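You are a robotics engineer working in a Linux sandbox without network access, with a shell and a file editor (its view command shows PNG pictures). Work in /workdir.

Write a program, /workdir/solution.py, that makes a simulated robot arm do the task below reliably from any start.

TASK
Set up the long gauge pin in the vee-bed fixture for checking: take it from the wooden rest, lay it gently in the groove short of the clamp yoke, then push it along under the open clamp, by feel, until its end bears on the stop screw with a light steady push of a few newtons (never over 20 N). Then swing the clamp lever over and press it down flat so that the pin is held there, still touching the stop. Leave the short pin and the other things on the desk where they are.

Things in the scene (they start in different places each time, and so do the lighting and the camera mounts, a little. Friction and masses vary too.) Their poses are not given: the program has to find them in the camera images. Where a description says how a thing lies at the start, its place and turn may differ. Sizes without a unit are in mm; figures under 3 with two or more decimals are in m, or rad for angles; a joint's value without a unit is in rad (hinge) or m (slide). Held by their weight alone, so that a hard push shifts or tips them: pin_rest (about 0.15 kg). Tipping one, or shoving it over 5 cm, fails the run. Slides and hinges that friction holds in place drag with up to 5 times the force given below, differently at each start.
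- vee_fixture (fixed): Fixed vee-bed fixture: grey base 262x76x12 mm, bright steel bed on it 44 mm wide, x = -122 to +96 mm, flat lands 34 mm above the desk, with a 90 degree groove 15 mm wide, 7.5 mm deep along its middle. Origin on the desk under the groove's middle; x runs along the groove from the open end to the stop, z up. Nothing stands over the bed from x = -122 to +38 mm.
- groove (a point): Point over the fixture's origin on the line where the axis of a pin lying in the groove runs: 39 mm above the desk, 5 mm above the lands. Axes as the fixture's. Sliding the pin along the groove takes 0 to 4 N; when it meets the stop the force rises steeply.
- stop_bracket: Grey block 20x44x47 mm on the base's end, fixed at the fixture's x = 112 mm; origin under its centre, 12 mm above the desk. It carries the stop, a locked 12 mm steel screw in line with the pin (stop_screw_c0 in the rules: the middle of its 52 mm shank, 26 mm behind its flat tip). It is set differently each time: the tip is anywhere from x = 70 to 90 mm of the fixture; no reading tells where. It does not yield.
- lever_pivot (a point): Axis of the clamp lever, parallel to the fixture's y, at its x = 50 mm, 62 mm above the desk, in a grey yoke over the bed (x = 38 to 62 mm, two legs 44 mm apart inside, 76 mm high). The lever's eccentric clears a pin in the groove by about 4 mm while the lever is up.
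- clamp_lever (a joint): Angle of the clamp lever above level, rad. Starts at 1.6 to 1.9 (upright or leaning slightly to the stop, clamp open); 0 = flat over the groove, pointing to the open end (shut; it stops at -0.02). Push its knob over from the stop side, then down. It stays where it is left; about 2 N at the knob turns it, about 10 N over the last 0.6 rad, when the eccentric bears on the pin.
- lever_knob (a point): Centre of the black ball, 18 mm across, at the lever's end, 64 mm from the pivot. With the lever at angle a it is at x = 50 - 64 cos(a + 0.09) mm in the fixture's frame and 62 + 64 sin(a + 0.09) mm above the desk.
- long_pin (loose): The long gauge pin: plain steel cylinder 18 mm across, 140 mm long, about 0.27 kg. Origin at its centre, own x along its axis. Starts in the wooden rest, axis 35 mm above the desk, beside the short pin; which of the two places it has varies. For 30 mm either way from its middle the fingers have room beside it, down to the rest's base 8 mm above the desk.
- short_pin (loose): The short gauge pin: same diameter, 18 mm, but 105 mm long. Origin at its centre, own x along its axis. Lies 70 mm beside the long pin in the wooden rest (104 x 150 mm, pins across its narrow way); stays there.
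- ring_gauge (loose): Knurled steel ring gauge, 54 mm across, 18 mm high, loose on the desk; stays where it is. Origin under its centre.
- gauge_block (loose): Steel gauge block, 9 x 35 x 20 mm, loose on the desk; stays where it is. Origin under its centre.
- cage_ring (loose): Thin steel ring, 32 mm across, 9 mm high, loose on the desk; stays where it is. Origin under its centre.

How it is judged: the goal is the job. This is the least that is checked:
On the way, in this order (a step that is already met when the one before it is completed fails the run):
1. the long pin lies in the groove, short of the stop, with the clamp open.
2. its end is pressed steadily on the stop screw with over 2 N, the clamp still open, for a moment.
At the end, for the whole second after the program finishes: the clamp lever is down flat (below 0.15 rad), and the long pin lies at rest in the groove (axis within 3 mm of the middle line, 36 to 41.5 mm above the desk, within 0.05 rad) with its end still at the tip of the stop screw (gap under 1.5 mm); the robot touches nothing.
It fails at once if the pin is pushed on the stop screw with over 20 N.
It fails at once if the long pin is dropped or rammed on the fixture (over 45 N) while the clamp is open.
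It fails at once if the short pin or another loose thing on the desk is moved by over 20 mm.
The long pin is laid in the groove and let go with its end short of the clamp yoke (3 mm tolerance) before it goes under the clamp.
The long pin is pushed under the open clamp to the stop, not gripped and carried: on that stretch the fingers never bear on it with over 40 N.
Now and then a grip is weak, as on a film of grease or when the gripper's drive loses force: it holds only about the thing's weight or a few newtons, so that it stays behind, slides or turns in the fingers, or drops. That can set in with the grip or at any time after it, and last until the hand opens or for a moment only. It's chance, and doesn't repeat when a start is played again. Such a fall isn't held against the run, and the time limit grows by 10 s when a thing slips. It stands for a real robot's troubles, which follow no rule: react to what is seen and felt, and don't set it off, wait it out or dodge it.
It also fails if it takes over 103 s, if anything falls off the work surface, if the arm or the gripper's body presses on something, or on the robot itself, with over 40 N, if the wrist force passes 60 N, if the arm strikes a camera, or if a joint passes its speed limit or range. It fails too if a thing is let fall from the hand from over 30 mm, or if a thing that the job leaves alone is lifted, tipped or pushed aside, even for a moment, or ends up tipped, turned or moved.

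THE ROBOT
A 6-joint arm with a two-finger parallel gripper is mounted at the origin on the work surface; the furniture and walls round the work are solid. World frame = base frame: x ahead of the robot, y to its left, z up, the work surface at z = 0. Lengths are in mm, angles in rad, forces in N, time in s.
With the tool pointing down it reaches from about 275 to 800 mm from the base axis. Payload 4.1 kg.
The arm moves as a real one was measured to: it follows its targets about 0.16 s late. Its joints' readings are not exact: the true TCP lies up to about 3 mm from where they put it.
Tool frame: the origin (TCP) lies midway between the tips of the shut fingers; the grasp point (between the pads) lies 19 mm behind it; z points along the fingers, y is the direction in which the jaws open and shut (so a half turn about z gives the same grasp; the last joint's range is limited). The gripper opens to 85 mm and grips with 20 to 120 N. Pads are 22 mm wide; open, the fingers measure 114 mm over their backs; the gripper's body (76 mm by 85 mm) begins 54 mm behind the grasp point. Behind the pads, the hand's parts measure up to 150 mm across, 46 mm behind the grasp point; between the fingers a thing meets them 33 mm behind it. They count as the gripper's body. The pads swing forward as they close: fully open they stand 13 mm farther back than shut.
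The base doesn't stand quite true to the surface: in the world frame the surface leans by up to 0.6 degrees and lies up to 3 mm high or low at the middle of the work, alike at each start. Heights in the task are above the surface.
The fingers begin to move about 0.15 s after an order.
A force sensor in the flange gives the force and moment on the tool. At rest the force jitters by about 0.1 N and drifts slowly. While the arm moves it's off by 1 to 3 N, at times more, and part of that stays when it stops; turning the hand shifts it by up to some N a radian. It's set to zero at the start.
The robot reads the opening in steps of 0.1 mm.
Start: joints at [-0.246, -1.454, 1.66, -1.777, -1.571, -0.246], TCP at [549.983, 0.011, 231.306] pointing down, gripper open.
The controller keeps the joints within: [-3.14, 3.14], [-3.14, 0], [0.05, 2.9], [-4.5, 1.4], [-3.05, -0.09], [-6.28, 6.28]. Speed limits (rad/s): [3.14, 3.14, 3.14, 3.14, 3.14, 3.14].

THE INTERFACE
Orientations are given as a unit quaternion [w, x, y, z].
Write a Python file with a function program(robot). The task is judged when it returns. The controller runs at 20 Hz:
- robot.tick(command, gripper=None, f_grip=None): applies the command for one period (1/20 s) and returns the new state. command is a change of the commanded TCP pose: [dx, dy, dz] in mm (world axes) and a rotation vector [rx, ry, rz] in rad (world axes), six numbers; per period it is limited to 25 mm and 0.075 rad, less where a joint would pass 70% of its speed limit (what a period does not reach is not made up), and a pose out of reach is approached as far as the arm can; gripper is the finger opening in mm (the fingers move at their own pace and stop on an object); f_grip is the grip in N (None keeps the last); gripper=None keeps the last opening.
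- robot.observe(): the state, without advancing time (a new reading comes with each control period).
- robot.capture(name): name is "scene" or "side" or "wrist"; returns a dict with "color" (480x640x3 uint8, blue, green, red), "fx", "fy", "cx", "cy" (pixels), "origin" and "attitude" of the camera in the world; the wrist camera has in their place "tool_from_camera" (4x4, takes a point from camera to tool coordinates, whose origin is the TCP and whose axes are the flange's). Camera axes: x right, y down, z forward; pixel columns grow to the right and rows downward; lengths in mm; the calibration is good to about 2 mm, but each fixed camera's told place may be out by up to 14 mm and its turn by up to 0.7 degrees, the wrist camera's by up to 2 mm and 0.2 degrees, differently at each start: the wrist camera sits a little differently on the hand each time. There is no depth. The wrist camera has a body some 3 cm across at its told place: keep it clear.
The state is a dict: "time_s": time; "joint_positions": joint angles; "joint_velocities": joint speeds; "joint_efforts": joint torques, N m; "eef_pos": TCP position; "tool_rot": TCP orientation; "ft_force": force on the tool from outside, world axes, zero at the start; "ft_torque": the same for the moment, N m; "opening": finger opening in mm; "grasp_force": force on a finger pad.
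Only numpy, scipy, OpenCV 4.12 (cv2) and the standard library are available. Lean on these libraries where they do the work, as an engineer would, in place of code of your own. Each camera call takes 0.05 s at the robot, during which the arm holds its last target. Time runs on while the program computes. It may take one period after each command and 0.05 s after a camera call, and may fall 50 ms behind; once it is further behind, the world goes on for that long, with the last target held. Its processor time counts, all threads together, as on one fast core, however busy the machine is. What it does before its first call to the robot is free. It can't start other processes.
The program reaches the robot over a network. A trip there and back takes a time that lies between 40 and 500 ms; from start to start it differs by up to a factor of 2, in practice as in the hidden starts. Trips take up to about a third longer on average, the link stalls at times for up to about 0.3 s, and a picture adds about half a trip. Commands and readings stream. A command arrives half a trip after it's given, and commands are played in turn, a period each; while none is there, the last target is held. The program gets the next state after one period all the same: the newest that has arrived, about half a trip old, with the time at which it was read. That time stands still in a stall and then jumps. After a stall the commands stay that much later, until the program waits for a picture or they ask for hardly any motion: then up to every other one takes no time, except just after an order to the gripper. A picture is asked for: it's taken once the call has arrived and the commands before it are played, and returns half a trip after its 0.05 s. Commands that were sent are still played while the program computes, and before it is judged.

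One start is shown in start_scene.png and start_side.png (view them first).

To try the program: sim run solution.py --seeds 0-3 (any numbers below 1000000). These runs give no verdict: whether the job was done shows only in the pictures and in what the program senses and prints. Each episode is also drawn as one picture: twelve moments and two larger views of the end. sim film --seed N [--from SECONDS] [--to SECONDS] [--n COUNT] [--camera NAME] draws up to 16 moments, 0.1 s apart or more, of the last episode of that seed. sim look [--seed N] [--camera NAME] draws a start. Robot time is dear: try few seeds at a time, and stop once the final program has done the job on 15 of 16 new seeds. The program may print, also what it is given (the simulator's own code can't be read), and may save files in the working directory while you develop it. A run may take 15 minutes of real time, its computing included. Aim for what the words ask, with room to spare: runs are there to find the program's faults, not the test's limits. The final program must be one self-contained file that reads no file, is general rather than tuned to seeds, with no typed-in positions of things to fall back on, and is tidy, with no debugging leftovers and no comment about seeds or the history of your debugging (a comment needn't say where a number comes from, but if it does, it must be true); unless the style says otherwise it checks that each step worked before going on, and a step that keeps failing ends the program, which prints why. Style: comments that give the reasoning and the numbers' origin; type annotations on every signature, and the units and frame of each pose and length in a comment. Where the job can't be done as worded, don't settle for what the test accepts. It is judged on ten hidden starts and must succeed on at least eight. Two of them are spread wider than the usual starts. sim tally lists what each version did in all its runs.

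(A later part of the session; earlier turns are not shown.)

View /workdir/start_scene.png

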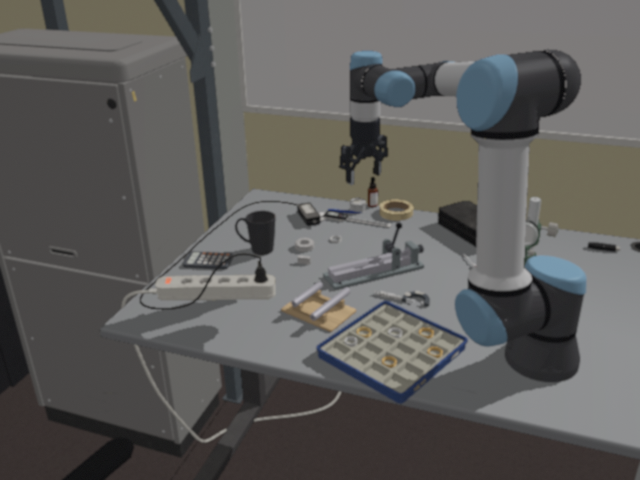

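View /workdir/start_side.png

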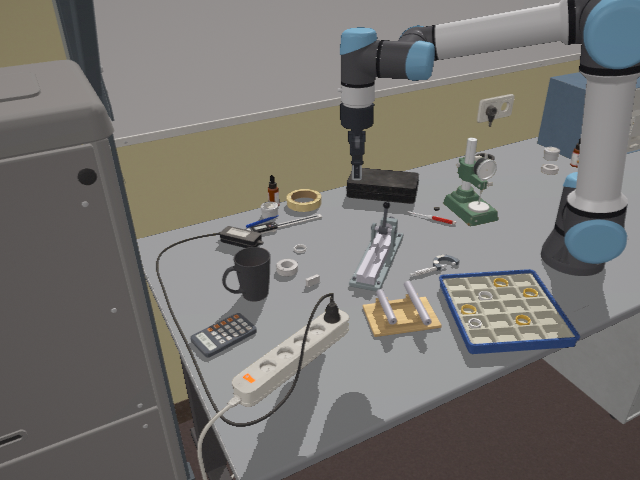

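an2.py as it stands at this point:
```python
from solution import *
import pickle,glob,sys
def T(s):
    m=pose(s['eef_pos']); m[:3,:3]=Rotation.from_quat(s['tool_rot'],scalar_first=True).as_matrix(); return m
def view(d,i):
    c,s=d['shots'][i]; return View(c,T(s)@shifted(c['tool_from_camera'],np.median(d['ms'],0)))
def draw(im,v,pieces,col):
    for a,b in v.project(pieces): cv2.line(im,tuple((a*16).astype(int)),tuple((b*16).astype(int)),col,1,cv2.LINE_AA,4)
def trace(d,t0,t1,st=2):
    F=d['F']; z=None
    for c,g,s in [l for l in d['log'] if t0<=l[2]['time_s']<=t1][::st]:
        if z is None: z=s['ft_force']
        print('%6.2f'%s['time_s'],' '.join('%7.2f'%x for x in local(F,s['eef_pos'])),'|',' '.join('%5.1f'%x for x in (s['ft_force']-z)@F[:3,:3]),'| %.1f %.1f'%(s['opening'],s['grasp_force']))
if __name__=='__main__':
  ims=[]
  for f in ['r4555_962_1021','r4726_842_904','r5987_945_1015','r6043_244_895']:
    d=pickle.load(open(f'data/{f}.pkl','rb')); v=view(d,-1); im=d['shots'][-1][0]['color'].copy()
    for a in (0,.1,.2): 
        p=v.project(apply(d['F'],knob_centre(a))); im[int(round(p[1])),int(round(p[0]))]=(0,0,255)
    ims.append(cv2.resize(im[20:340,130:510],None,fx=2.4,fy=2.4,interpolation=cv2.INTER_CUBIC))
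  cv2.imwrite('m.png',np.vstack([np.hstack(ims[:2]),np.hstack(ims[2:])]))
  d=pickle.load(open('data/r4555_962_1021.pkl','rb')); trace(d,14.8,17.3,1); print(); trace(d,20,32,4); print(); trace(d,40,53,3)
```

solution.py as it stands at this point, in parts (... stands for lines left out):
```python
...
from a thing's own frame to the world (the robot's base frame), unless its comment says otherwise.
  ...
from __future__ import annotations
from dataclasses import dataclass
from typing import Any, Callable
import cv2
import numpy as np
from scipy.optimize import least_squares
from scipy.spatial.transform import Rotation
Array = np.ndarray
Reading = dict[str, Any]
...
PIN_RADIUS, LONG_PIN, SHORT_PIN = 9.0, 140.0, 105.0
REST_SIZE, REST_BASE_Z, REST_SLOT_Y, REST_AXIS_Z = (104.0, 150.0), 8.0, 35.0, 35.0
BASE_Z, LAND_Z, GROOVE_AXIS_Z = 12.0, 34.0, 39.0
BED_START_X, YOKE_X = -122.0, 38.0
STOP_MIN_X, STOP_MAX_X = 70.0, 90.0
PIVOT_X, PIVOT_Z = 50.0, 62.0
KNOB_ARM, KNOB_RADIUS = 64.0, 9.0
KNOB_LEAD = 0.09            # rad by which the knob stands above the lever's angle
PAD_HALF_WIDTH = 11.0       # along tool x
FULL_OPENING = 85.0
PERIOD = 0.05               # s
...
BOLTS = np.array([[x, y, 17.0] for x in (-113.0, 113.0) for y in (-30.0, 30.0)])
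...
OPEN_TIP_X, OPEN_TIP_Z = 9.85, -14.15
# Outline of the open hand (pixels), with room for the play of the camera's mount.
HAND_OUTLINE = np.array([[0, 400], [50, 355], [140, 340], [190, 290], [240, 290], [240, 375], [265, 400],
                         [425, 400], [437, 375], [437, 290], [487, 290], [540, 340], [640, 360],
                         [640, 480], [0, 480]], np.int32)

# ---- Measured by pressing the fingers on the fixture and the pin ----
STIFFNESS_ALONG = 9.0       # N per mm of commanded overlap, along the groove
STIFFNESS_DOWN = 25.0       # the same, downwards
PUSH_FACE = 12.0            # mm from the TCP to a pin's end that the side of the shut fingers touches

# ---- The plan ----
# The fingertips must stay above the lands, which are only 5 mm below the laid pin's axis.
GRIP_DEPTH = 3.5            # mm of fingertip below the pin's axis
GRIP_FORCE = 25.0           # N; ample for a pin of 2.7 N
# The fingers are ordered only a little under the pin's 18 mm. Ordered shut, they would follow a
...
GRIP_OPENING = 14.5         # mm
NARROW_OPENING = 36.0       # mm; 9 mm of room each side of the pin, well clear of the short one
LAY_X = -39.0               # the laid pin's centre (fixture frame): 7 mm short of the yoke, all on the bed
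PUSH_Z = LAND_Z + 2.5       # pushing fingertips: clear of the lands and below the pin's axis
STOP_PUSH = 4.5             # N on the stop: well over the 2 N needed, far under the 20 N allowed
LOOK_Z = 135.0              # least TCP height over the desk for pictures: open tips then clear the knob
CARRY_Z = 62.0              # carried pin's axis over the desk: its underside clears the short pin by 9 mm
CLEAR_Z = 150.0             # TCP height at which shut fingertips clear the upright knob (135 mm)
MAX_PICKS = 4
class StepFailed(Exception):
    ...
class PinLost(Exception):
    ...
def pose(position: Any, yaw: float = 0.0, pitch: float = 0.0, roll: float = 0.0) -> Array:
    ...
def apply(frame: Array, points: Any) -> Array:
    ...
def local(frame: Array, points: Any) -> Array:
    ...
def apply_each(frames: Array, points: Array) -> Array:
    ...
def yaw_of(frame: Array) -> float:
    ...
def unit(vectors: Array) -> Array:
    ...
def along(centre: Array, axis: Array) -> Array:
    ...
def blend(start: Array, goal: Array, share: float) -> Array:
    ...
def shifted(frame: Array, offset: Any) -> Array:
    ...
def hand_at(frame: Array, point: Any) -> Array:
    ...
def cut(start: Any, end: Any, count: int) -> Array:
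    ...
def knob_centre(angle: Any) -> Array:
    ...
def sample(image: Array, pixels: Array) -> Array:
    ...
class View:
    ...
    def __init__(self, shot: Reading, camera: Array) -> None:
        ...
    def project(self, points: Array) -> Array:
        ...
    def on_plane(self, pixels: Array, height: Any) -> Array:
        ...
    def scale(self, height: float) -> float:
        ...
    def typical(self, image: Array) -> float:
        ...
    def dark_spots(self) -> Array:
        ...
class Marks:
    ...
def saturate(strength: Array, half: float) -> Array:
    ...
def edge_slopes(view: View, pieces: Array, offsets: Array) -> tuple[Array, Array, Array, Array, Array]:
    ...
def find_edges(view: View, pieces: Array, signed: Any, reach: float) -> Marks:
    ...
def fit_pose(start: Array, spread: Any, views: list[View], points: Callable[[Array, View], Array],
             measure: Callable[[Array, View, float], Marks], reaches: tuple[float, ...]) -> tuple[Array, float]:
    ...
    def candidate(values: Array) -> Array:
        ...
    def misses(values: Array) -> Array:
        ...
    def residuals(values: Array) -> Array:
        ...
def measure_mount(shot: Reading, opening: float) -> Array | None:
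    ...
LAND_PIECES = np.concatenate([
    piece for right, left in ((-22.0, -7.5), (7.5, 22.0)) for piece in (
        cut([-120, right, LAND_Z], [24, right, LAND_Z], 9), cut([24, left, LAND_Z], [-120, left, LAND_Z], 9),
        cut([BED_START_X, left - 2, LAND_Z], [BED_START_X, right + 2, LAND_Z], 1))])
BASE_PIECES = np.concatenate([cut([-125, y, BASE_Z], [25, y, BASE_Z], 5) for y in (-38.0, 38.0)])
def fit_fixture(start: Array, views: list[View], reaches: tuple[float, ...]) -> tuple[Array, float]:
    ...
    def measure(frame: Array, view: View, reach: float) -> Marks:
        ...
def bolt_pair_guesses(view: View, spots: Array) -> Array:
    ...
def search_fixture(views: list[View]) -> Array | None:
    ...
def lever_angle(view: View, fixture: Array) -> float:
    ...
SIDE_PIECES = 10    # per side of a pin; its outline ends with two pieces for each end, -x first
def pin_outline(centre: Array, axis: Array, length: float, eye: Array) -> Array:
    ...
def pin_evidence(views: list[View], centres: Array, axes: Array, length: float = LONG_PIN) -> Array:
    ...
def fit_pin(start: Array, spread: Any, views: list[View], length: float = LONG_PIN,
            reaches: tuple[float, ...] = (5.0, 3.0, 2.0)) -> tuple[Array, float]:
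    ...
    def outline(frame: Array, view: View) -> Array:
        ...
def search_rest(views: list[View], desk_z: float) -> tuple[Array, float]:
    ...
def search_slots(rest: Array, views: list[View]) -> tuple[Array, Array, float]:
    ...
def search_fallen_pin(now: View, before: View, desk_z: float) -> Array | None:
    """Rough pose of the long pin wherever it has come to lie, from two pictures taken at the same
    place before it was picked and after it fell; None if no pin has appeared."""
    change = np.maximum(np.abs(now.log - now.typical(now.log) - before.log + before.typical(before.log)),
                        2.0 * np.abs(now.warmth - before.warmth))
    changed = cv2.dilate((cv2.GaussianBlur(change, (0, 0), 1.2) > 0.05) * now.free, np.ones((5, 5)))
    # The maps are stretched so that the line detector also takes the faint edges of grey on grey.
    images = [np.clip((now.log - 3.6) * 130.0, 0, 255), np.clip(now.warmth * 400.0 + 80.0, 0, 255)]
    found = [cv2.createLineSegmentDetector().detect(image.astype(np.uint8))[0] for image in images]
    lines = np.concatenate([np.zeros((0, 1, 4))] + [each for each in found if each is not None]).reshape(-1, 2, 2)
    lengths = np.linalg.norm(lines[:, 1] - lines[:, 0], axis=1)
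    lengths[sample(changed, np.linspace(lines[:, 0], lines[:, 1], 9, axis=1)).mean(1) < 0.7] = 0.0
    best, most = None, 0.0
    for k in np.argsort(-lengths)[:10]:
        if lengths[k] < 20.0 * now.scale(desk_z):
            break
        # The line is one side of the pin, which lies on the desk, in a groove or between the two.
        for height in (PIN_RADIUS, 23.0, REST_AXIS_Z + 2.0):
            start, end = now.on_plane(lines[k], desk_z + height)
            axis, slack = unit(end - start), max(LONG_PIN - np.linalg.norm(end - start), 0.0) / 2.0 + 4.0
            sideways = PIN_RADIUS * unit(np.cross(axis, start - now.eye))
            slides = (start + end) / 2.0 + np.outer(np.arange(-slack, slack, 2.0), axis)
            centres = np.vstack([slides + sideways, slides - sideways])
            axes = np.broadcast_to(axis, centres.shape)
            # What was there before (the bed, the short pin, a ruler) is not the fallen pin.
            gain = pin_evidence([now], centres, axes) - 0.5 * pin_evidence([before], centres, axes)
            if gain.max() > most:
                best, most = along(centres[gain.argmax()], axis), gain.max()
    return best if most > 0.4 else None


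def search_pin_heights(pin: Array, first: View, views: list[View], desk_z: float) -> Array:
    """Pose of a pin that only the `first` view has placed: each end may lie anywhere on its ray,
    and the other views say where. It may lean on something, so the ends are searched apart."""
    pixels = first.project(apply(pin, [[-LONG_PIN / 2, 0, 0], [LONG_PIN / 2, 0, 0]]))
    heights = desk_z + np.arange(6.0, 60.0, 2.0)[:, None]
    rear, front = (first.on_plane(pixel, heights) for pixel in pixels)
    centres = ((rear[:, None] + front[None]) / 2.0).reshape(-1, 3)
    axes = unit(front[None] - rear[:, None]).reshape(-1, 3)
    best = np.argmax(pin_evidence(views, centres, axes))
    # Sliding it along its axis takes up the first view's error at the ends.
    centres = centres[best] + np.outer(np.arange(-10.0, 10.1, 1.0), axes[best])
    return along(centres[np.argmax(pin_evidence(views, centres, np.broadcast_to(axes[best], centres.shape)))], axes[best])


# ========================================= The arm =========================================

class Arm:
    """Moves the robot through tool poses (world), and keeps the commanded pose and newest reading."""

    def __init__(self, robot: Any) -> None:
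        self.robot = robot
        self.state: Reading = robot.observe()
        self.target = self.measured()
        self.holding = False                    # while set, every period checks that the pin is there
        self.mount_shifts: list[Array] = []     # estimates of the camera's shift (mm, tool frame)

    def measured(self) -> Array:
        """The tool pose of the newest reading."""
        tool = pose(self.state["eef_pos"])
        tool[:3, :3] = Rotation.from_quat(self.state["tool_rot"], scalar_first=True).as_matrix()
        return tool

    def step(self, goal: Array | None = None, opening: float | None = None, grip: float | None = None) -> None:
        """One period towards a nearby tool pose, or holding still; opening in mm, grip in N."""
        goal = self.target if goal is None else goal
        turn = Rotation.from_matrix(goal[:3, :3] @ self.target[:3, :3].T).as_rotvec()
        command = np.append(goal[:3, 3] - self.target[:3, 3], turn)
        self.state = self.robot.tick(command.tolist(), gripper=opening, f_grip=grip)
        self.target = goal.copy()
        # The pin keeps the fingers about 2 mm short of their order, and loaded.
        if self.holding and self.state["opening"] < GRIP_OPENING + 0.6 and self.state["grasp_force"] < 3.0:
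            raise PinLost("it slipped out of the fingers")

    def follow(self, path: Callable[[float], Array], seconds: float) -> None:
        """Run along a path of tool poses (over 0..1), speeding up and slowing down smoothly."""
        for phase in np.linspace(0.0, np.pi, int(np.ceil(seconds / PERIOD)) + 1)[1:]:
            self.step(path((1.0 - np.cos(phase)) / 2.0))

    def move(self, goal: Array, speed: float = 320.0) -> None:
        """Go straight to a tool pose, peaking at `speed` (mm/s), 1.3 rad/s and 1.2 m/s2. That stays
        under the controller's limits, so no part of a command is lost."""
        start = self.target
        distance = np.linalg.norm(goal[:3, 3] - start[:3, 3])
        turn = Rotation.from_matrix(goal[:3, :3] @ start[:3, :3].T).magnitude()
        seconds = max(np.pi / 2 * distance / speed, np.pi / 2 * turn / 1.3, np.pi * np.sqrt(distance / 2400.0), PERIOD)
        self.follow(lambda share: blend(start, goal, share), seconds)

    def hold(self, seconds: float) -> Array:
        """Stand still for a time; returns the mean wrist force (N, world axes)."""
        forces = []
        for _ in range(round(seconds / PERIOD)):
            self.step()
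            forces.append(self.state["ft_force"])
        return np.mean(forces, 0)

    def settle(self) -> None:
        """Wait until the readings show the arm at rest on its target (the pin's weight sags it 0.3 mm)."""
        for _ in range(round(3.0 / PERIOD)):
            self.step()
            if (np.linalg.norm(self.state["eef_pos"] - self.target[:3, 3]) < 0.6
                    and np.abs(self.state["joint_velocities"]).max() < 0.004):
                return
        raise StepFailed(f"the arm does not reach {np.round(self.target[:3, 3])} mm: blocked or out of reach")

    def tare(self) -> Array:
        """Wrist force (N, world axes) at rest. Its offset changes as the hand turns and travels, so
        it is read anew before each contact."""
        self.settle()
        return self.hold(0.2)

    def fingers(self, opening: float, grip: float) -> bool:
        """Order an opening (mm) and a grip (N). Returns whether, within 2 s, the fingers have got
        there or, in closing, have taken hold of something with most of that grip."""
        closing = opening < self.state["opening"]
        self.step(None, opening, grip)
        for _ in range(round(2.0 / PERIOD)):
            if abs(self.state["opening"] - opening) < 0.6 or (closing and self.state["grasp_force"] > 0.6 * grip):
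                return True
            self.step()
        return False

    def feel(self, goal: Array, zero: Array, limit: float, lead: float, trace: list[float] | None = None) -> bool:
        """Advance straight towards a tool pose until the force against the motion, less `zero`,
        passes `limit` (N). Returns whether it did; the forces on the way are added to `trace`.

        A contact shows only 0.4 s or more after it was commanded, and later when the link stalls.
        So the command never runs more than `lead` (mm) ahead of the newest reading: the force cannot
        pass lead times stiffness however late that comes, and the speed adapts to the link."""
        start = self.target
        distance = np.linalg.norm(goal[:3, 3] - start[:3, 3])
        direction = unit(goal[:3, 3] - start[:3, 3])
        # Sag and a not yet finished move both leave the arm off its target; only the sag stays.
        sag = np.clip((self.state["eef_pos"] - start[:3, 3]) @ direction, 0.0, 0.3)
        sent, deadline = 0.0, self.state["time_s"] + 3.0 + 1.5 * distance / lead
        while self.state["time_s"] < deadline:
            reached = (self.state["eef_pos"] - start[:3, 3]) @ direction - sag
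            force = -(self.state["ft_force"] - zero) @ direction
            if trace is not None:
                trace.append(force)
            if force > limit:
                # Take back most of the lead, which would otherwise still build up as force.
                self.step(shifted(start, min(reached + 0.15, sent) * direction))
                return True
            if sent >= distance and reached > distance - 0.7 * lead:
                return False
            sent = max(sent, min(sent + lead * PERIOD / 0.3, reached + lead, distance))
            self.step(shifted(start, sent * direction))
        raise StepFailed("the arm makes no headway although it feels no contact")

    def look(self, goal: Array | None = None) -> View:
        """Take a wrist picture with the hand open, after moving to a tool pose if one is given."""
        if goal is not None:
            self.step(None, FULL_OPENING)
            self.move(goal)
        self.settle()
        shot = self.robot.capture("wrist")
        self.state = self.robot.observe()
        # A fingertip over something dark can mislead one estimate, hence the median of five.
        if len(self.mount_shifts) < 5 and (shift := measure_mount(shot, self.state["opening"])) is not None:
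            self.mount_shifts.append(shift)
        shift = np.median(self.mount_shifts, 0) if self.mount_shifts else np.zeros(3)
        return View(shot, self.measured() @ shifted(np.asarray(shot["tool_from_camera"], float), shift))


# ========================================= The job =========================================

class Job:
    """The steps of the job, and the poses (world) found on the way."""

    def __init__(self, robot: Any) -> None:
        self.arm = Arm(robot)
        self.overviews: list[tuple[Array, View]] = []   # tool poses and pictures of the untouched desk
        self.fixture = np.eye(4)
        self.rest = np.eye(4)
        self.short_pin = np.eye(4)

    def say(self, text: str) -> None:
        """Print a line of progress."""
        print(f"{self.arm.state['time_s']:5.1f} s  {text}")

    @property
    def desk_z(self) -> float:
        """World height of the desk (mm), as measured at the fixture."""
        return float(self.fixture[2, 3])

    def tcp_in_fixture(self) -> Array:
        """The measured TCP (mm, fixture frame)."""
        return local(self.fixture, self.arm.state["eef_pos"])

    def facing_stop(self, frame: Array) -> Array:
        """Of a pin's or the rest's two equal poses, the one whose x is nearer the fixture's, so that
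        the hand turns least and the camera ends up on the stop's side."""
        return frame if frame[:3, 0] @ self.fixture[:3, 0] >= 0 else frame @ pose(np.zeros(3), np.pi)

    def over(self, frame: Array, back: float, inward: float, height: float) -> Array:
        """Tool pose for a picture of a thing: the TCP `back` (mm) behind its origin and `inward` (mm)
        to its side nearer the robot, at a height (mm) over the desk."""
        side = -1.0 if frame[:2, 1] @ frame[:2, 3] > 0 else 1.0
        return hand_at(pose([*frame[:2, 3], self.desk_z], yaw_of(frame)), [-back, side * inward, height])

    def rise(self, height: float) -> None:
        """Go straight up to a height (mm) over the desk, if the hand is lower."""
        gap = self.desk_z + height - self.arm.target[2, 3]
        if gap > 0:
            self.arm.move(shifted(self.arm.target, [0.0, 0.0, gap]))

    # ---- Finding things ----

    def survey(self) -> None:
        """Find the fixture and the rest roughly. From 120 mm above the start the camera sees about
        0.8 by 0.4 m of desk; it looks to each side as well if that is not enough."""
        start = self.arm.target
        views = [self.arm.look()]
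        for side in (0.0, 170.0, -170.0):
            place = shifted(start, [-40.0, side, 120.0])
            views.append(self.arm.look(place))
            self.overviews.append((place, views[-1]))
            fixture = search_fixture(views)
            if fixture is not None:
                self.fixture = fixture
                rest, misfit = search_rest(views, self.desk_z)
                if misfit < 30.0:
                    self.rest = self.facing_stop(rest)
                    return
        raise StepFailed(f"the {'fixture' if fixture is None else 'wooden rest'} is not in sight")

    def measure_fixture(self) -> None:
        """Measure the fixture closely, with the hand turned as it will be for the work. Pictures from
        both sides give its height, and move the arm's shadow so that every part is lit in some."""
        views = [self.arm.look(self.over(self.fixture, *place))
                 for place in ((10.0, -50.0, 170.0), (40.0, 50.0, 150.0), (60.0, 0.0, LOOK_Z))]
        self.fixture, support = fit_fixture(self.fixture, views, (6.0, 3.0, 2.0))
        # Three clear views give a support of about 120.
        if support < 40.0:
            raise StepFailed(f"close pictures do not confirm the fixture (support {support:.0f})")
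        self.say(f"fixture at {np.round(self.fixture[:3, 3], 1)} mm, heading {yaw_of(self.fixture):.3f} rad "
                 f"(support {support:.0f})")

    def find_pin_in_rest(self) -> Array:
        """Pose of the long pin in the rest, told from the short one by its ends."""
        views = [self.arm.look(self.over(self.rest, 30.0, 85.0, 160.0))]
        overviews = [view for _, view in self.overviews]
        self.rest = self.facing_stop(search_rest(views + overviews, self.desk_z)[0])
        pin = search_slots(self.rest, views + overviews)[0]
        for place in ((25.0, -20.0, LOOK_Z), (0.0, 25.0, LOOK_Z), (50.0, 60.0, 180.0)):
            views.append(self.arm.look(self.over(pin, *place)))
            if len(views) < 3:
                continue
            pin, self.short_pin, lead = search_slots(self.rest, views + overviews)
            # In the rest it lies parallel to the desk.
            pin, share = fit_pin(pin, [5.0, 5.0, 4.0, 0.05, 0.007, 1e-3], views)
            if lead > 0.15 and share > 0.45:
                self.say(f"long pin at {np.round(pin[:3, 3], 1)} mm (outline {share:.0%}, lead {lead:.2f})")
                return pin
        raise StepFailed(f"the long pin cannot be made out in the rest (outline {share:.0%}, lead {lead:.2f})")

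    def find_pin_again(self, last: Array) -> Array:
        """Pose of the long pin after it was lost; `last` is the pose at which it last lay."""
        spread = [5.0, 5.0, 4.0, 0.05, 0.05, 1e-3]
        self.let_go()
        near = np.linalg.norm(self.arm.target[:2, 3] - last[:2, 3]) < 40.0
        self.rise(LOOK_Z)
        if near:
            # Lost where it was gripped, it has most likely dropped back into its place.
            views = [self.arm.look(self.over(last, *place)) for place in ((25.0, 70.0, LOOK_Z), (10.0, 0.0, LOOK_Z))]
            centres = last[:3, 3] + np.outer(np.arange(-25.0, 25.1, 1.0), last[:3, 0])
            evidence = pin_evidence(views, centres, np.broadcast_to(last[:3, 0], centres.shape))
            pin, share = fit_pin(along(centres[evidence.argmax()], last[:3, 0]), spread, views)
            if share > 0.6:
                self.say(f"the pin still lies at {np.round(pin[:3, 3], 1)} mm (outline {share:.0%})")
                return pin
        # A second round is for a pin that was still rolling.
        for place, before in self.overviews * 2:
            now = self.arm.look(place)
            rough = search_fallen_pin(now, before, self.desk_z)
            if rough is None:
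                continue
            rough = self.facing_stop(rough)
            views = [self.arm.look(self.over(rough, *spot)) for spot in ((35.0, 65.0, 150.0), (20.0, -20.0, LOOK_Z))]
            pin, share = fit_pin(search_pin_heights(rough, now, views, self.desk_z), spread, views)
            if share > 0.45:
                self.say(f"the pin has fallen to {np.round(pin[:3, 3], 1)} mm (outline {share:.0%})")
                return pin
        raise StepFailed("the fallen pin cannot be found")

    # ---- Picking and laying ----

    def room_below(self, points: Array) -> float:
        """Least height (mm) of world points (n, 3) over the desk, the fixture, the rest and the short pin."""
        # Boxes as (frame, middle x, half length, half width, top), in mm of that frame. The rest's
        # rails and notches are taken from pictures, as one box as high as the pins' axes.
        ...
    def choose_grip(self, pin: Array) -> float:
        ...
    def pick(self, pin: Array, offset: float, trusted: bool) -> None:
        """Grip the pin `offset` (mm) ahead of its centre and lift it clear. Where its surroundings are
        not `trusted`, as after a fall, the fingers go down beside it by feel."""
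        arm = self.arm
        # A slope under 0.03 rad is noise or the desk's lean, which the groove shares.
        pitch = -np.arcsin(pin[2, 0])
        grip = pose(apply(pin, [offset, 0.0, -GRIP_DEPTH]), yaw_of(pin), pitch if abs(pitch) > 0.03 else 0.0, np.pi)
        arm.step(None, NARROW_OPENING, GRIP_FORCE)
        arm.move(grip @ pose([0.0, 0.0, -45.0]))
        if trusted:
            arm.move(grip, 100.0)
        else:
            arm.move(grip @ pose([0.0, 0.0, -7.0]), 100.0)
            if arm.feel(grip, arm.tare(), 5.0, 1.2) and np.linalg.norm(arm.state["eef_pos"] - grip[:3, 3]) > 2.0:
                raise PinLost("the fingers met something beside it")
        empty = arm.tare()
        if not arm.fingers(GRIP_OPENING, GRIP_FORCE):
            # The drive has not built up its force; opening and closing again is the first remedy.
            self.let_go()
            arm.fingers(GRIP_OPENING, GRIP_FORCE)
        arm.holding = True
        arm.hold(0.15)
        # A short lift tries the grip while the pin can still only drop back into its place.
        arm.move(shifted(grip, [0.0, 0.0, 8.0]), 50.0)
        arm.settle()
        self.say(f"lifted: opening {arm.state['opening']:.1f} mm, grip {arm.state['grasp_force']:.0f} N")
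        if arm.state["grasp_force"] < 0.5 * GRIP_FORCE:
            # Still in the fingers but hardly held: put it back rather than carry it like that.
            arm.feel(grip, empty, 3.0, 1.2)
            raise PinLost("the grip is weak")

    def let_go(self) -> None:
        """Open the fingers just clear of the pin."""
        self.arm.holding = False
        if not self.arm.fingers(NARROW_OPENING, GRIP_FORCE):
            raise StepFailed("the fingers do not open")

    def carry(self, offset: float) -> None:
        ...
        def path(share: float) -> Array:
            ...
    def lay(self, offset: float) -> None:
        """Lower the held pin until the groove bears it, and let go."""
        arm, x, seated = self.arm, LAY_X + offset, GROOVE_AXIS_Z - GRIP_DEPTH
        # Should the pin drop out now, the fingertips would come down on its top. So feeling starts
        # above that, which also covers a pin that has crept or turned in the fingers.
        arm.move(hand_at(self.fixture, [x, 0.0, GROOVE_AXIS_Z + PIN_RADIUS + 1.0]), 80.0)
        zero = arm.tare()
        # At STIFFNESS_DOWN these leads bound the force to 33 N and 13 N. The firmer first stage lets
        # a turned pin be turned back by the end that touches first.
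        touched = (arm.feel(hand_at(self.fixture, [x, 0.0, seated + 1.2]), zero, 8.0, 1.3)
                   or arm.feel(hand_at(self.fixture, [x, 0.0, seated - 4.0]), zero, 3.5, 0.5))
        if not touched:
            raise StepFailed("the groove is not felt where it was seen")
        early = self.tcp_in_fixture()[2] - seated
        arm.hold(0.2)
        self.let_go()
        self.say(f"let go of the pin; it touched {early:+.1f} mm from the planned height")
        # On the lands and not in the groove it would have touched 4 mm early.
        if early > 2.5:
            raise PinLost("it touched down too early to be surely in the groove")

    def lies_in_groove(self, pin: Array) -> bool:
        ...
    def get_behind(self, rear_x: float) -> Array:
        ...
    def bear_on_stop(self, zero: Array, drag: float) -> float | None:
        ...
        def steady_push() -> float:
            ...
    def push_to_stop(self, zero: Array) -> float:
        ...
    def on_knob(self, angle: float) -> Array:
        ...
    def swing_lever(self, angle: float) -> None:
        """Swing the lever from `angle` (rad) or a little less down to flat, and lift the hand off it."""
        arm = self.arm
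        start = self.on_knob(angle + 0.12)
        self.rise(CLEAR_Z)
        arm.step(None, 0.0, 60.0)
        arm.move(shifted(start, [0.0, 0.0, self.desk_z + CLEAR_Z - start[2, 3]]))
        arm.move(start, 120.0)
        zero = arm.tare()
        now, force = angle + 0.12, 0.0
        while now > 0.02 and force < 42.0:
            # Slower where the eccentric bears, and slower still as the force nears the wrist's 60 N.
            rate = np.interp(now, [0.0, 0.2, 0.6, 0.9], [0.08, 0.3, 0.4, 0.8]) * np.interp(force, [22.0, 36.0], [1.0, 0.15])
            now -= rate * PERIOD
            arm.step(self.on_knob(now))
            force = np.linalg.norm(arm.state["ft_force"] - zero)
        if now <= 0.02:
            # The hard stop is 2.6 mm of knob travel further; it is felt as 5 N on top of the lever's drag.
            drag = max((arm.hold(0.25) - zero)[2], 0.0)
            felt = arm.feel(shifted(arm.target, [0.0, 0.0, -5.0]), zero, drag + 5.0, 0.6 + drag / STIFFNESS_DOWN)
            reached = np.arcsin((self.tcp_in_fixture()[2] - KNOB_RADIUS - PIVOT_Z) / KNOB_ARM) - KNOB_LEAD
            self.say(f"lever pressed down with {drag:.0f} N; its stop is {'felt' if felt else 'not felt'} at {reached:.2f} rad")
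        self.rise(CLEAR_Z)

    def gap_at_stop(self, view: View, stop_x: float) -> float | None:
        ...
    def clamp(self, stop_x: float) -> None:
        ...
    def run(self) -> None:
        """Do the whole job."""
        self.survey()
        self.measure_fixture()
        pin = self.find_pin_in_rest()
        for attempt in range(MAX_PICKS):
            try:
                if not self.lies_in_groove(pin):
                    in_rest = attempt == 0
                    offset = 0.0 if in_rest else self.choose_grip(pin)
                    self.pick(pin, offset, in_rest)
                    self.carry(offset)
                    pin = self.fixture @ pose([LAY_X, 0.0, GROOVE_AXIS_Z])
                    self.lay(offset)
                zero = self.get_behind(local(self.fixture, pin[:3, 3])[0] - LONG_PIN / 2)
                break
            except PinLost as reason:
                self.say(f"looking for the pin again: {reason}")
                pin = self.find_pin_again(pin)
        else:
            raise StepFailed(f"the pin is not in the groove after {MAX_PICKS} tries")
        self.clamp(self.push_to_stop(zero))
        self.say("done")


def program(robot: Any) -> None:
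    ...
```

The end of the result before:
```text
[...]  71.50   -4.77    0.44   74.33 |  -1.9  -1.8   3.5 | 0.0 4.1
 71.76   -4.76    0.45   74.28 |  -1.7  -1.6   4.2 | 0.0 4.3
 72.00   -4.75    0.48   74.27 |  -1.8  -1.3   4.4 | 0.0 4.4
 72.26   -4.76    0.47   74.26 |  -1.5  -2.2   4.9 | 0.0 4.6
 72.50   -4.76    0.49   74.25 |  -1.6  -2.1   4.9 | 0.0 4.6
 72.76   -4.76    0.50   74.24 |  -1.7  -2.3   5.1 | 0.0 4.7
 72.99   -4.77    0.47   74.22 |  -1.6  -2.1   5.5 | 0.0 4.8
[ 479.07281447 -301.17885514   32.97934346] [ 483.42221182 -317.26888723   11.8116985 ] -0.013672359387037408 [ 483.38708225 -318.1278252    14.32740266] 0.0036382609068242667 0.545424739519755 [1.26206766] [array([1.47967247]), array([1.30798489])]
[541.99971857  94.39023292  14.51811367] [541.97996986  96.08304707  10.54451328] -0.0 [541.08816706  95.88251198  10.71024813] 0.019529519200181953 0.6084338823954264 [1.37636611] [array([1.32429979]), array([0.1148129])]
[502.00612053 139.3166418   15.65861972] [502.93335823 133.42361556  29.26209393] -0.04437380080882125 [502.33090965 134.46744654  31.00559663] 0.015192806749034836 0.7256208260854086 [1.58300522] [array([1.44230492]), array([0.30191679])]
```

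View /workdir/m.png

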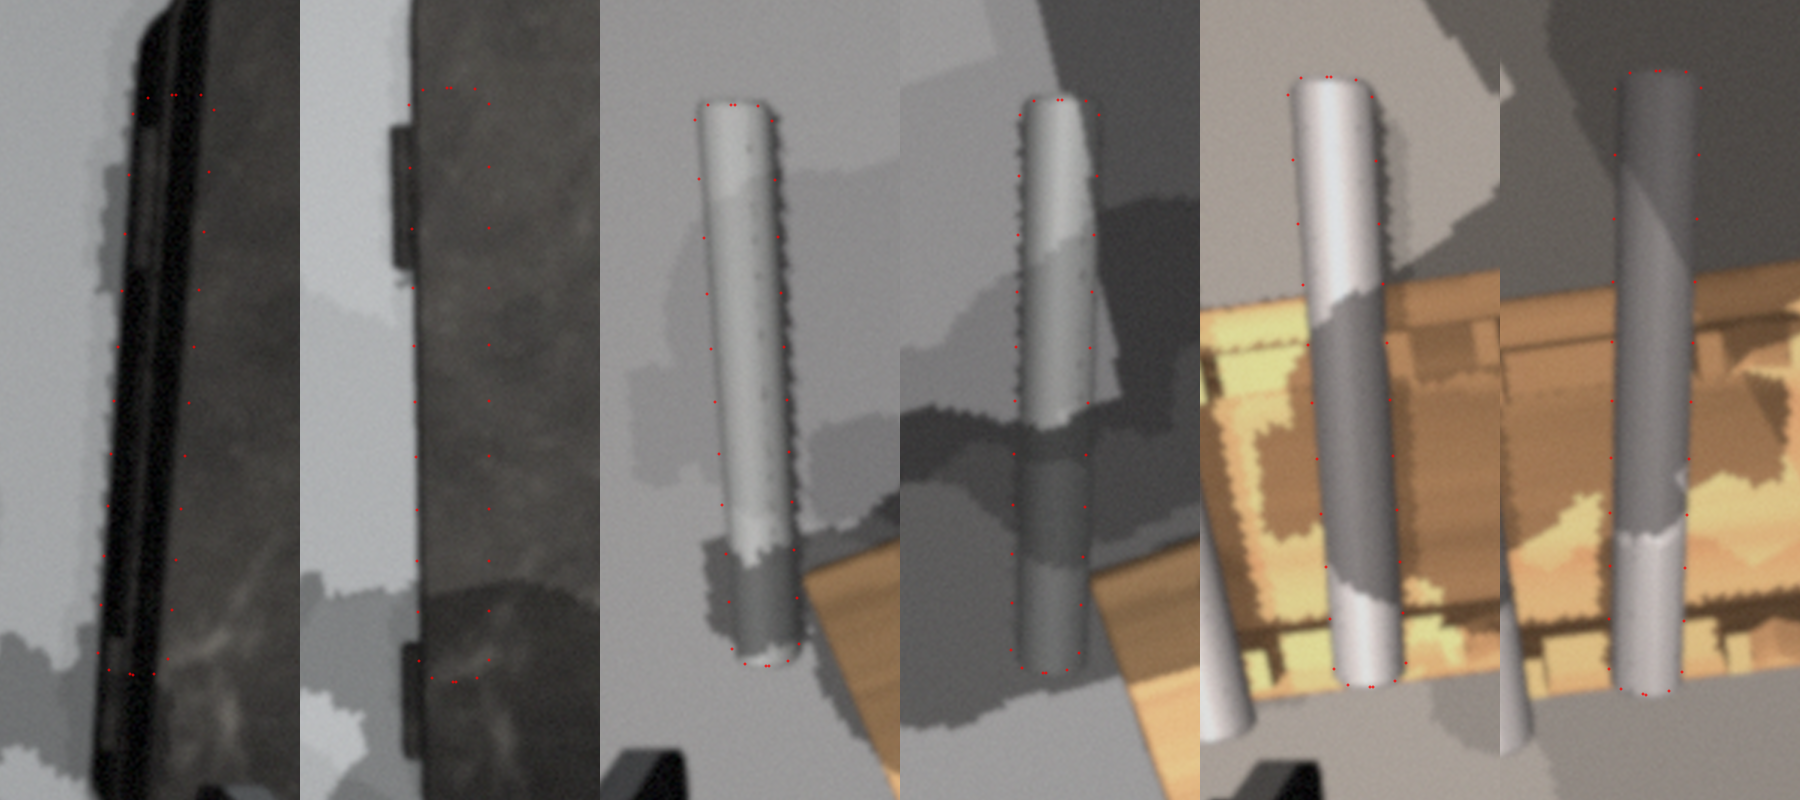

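```bash
cd /workdir; cat > ed.py <<'E'
s=open('solution.py').read()
def rep(a,b):
    global s
    assert s.count(a)==1,(s.count(a),a); s=s.replace(a,b)
def between(a,b,new):
    global s
    i=s.index(a); j=s.index(b,i); s=s[:i]+new+s[j:]
E
cat ed.py - > ed2.py <<'E'
rep('''    change = np.maximum(np.abs(now.log - now.typical(now.log) - before.log + before.typical(before.log)),
                        2.0 * np.abs(now.warmth - before.warmth))
''','''    # The camera sets its own exposure, so the earlier picture is scaled to match.
    earlier = np.log(before.grey * now.typical(now.grey) / before.typical(before.grey) + 10.0)
    change = np.maximum(np.abs(now.log - earlier), 2.0 * np.abs(now.warmth - before.warmth))
''')
rep("axis=1)).mean(1) < 0.7] = 0.0","axis=1)).mean(1) < 0.5] = 0.0")
between("            # What was there before","# ========================================= The arm",'''            # What showed as well before (the bed, the short pin, a ruler) is not the fallen pin.
            evidence = pin_evidence([now], centres, axes)
            gain = evidence - pin_evidence([before], centres, axes)
            score = (evidence + gain) * (gain > 0.3)
            if score.max() > most:
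                best, most = along(centres[score.argmax()], axis), score.max()
    return best if most > 1.0 else None


def locate_pin(rough: Array, first: View, views: list[View], desk_z: float) -> tuple[Array, float, float]:
    """Pose of the long pin from close views, when it is only known to look like `rough` from the
    `first` view. Returns the pose, the share of its outline that fits, and its evidence."""
    # Each end may lie anywhere on its ray; the pin may lean on something, so they are searched apart.
    pixels = first.project(apply(rough, [[-LONG_PIN / 2, 0, 0], [LONG_PIN / 2, 0, 0]]))
    heights = desk_z + np.arange(PIN_RADIUS - 2.0, 60.0, 2.0)[:, None]
    rear, front = (first.on_plane(pixel, heights) for pixel in pixels)
    centres = ((rear[:, None] + front[None]) / 2.0).reshape(-1, 3)
    axes = unit(front[None] - rear[:, None]).reshape(-1, 3)
    best = np.argmax(pin_evidence(views, centres, axes))
    # It may also have slid along its axis.
    centres, axis = centres[best] + np.outer(np.arange(-45.0, 45.1, 1.0), axes[best]), axes[best]
    centre = centres[np.argmax(pin_evidence(views, centres, np.broadcast_to(axis, centres.shape)))]
    pin, share = fit_pin(along(centre, axis), [5.0, 5.0, 4.0, 0.05, 0.05, 1e-3], views)
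    if pin[2, 3] < desk_z + PIN_RADIUS + 2.5:
        # Flat on the desk its own shadow blurs its outline, but then its height is known anyway.
        flat = pose([*pin[:2, 3], desk_z + PIN_RADIUS], yaw_of(pin))
        pin = fit_pin(flat, [5.0, 5.0, 1e-3, 0.05, 1e-3, 1e-3], views)[0]
    return pin, share, float(pin_evidence(views, pin[None, :3, 3], pin[None, :3, 0])[0])


''')
between("    def find_pin_again(","    # ---- Picking and laying",'''    def confirm_pin(self, rough: Array, first: View | None = None) -> Array | None:
        """Look closely at a rough pin pose, found in the `first` view if one is given. Returns the
        long pin's pose, or None if it is not there."""
        rough = self.facing_stop(rough)
        views = [self.arm.look(self.over(rough, *place)) for place in ((35.0, 65.0, 150.0), (20.0, -15.0, LOOK_Z))]
        pin, share, evidence = locate_pin(rough, first or views[1], views, self.desk_z)
        found = share > 0.45 and evidence > 1.1
        self.say(f"{'the' if found else 'no'} pin at {np.round(pin[:3, 3], 1)} mm (outline {share:.0%}, evidence {evidence:.2f})")
        return pin if found else None

    def find_pin_again(self, last: Array, home: Array) -> Array:
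        """Pose of the long pin after it was lost. `last` is the pose at which it last lay or was to be
        laid, and `home` its pose in the rest at the start."""
        lost_at = self.arm.measured()[:3, 3]
        self.let_go()
        self.rise(LOOK_Z)
        # Lost low over its place, it has most likely dropped straight into it.
        if np.linalg.norm(lost_at - last[:3, 3]) < 25.0 and (pin := self.confirm_pin(last)) is not None:
            return pin
        # The second round is for a pin that was still rolling in the first.
        for place, before in self.overviews * 2:
            now = self.arm.look(place)
            rough = search_fallen_pin(now, before, self.desk_z)
            if rough is not None and (pin := self.confirm_pin(rough, now)) is not None:
                return pin
            # With nothing new on the desk, it may be back in its slot.
            if (pin := self.confirm_pin(home)) is not None:
                return pin
        raise StepFailed("the fallen pin cannot be found")

''')
between("    def settle(","    def tare(",'''    def settle(self) -> None:
        """Wait until the readings show the arm at rest on its target. A load holds it off the target
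        by up to 0.1 mm/N, hence the 1.5 mm."""
        for _ in range(round(3.0 / PERIOD)):
            self.step()
            if (np.linalg.norm(self.state["eef_pos"] - self.target[:3, 3]) < 1.5
                    and np.abs(self.state["joint_velocities"]).max() < 0.004):
                return
        raise StepFailed(f"the arm does not reach {np.round(self.target[:3, 3])} mm: blocked or out of reach")

''')
between('        if arm.state["grasp_force"] < 0.5 * GRIP_FORCE:','    def let_go(','''        # A sound grip reads 16.7 mm. Less means that the tips have ridden up over the pin, and little
        # force that the drive is weak. Either way it is put back, not carried like that.
        if arm.state["opening"] < 16.0 or arm.state["grasp_force"] < 0.6 * GRIP_FORCE:
            arm.feel(grip, empty, 3.0, 1.2)
            raise PinLost("the grip does not hold")

''')
between("            # The hard stop is 2.6","            reached = np.arcsin",'''            # The hard stop is 2.6 mm of knob travel further; it is felt as 4 N on top of the lever's drag.
            arm.hold(0.4)
            drag = (arm.hold(0.2) - zero)[2]
            # The drag alone holds the arm back from its target, which the lead has to allow for.
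            lag = max(arm.state["eef_pos"][2] - arm.target[2, 3], 0.0)
            felt = arm.feel(shifted(arm.target, [0.0, 0.0, -5.5]), zero, drag + 4.0, 0.8 + lag)
''')
rep('''            if sent >= distance and reached > distance - 0.7 * lead:
                return False
''','''            if sent >= distance and reached > distance - 0.7 * lead:
                return False
''')
rep('''        raise StepFailed("the arm makes no headway although it feels no contact")''','''        # No headway with the lead used up is a contact too, though a softer one than expected.
        return True''')
rep('''        sent, deadline = 0.0, self.state["time_s"] + 3.0 + 1.5 * distance / lead
        while self.state["time_s"] < deadline:
            reached = (self.state["eef_pos"] - start[:3, 3]) @ direction - sag
''','''        sent, mark, mark_time = 0.0, 0.0, self.state["time_s"]
        while self.state["time_s"] < mark_time + 2.0:
            reached = (self.state["eef_pos"] - start[:3, 3]) @ direction - sag
            if reached > mark + 0.2:
                mark, mark_time = reached, self.state["time_s"]
''')
rep("sent, mark, mark_time = 0.0, 0.0, self","sent, mark, mark_time = 0.0, -np.inf, self")
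rep("        pin = self.find_pin_in_rest()\n        for attempt","        pin = home = self.find_pin_in_rest()\n        for attempt")
rep("self.find_pin_again(pin)","self.find_pin_again(pin, home)")
rep('''                    in_rest = attempt == 0
                    offset = 0.0 if in_rest else self.choose_grip(pin)
                    self.pick(pin, offset, in_rest)''','''                    at_home = np.linalg.norm(pin[:3, 3] - home[:3, 3]) < 3.0
                    offset = 0.0 if at_home else self.choose_grip(pin)
                    self.pick(pin, offset, at_home)''')
rep("for attempt in range(MAX_PICKS)","for _ in range(MAX_PICKS)")
rep("STIFFNESS_DOWN = 25.0       # the same, downwards\n","")
rep("along the groove\nPUSH_FACE","along the groove (downwards: 25)\nPUSH_FACE")
rep("At STIFFNESS_DOWN these","At 25 N/mm these")
open('solution.py','w').write(s)
E
python3 ed2.py; cat > t3.py <<'E'
from an2 import *
import time
L=lambda n:pickle.load(open(f'data/{n}.pkl','rb'))
for n in('r5888_51_871','r5752_1069_1501','r5667_1399_649'):
    d=L(n); dz=d['F'][2,3]; now=view(d,8); t=time.time(); r=search_fallen_pin(now,view(d,1),dz)
    if r is None: print(n,None); continue
    p,sh,ev=locate_pin(r,now,[view(d,9),view(d,10)],dz); print(n,p[:3,3],p[2,0],sh,ev,time.time()-t)
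    if n!='r5888_51_871':
        home=d['short']@pose([0,0,0]); R=d['rest']; y=local(R,home[:3,3])[1]; h=R@pose([0,-y,35])
        vs=[view(d,9),view(d,10)]; p,sh,ev=locate_pin(h,vs[1],vs,dz); print('  empty slot',local(R,p[:3,3]),sh,ev)
for f in sorted(glob.glob('data/r*.pkl')):
    d=pickle.load(open(f,'rb')); F=d['F']; dz=F[2,3]
    vs=[view(d,3),view(d,4)]; p,sh,ev=locate_pin(F@pose([-39,0,39]),vs[1],vs,dz); print(f,'empty groove',np.round(local(F,p[:3,3]),1),round(sh,2),round(ev,2),end='  | ')
    R=d['rest']; y=local(R,d['short'][:3,3])[1]; vs=[view(d,5),view(d,6)]; p,sh,ev=locate_pin(R@pose([0,-y,35]),vs[1],vs,dz); print('full slot',np.round(local(R,p[:3,3]),1),round(p[2,0],3),round(sh,2),round(ev,2))
E
python3 t3.py
```

```text
r5888_51_871 None
r5752_1069_1501 [540.92250227  96.26534568  13.54451097] -2.491713046402603e-06 0.6054839690526327 1.2673575065679983 0.5053551197052002
  empty slot [33.76775563 35.23724787 43.69812942] 0.22263729572296143 0.4189136358723371
r5667_1399_649 [501.7518104  134.15704195  27.63456725] -0.08980935005602035 0.7267171541849772 1.5805278249088086 0.3974595069885254
  empty slot [ 44.24366198 -31.01129486  57.30157439] 0.16066065430641174 0.71436946190838
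data/r4555_962_1021.pkl empty groove [-31.2   1.3  29.7] 0.38 0.75  | full slot [  1.8 -34.8  33.7] -0.048 0.86 1.52
data/r4726_842_904.pkl empty groove [-34.8  -0.2  47.4] 0.27 0.71  | full slot [ -0.  -34.9  34.9] 0.0 0.91 1.41
data/r5481_482_328.pkl empty groove [-35.3  -1.4  57.8] 0.53 0.9  | full slot [ -4.  -34.9  34.9] 0.034 0.83 1.49
data/r5667_1399_649.pkl empty groove [-34.2  -1.6  55.1] 0.59 0.94  | full slot [  1.5 -34.7  34. ] -0.026 0.87 1.59
data/r5752_1069_1501.pkl empty groove [-35.4  -0.3  47.6] 0.38 1.06  | full slot [ 2.2 33.8 21.9] -0.221 0.58 1.29
data/r5888_51_871.pkl empty groove [-9.2  0.8 20.8] 0.47 1.18  | full slot [  1.6 -34.8  34.5] -0.023 0.85 1.51
data/r5987_945_1015.pkl empty groove [-34.6  -1.6  55.5] 0.51 0.87  | full slot [ 6.2 33.9 25.7] -0.278 0.58 1.16
data/r6043_244_895.pkl empty groove [-1.2  1.4 31.2] 0.38 1.04  | full slot [ -1.  -34.7  33.5] 0.017 0.86 1.49
```

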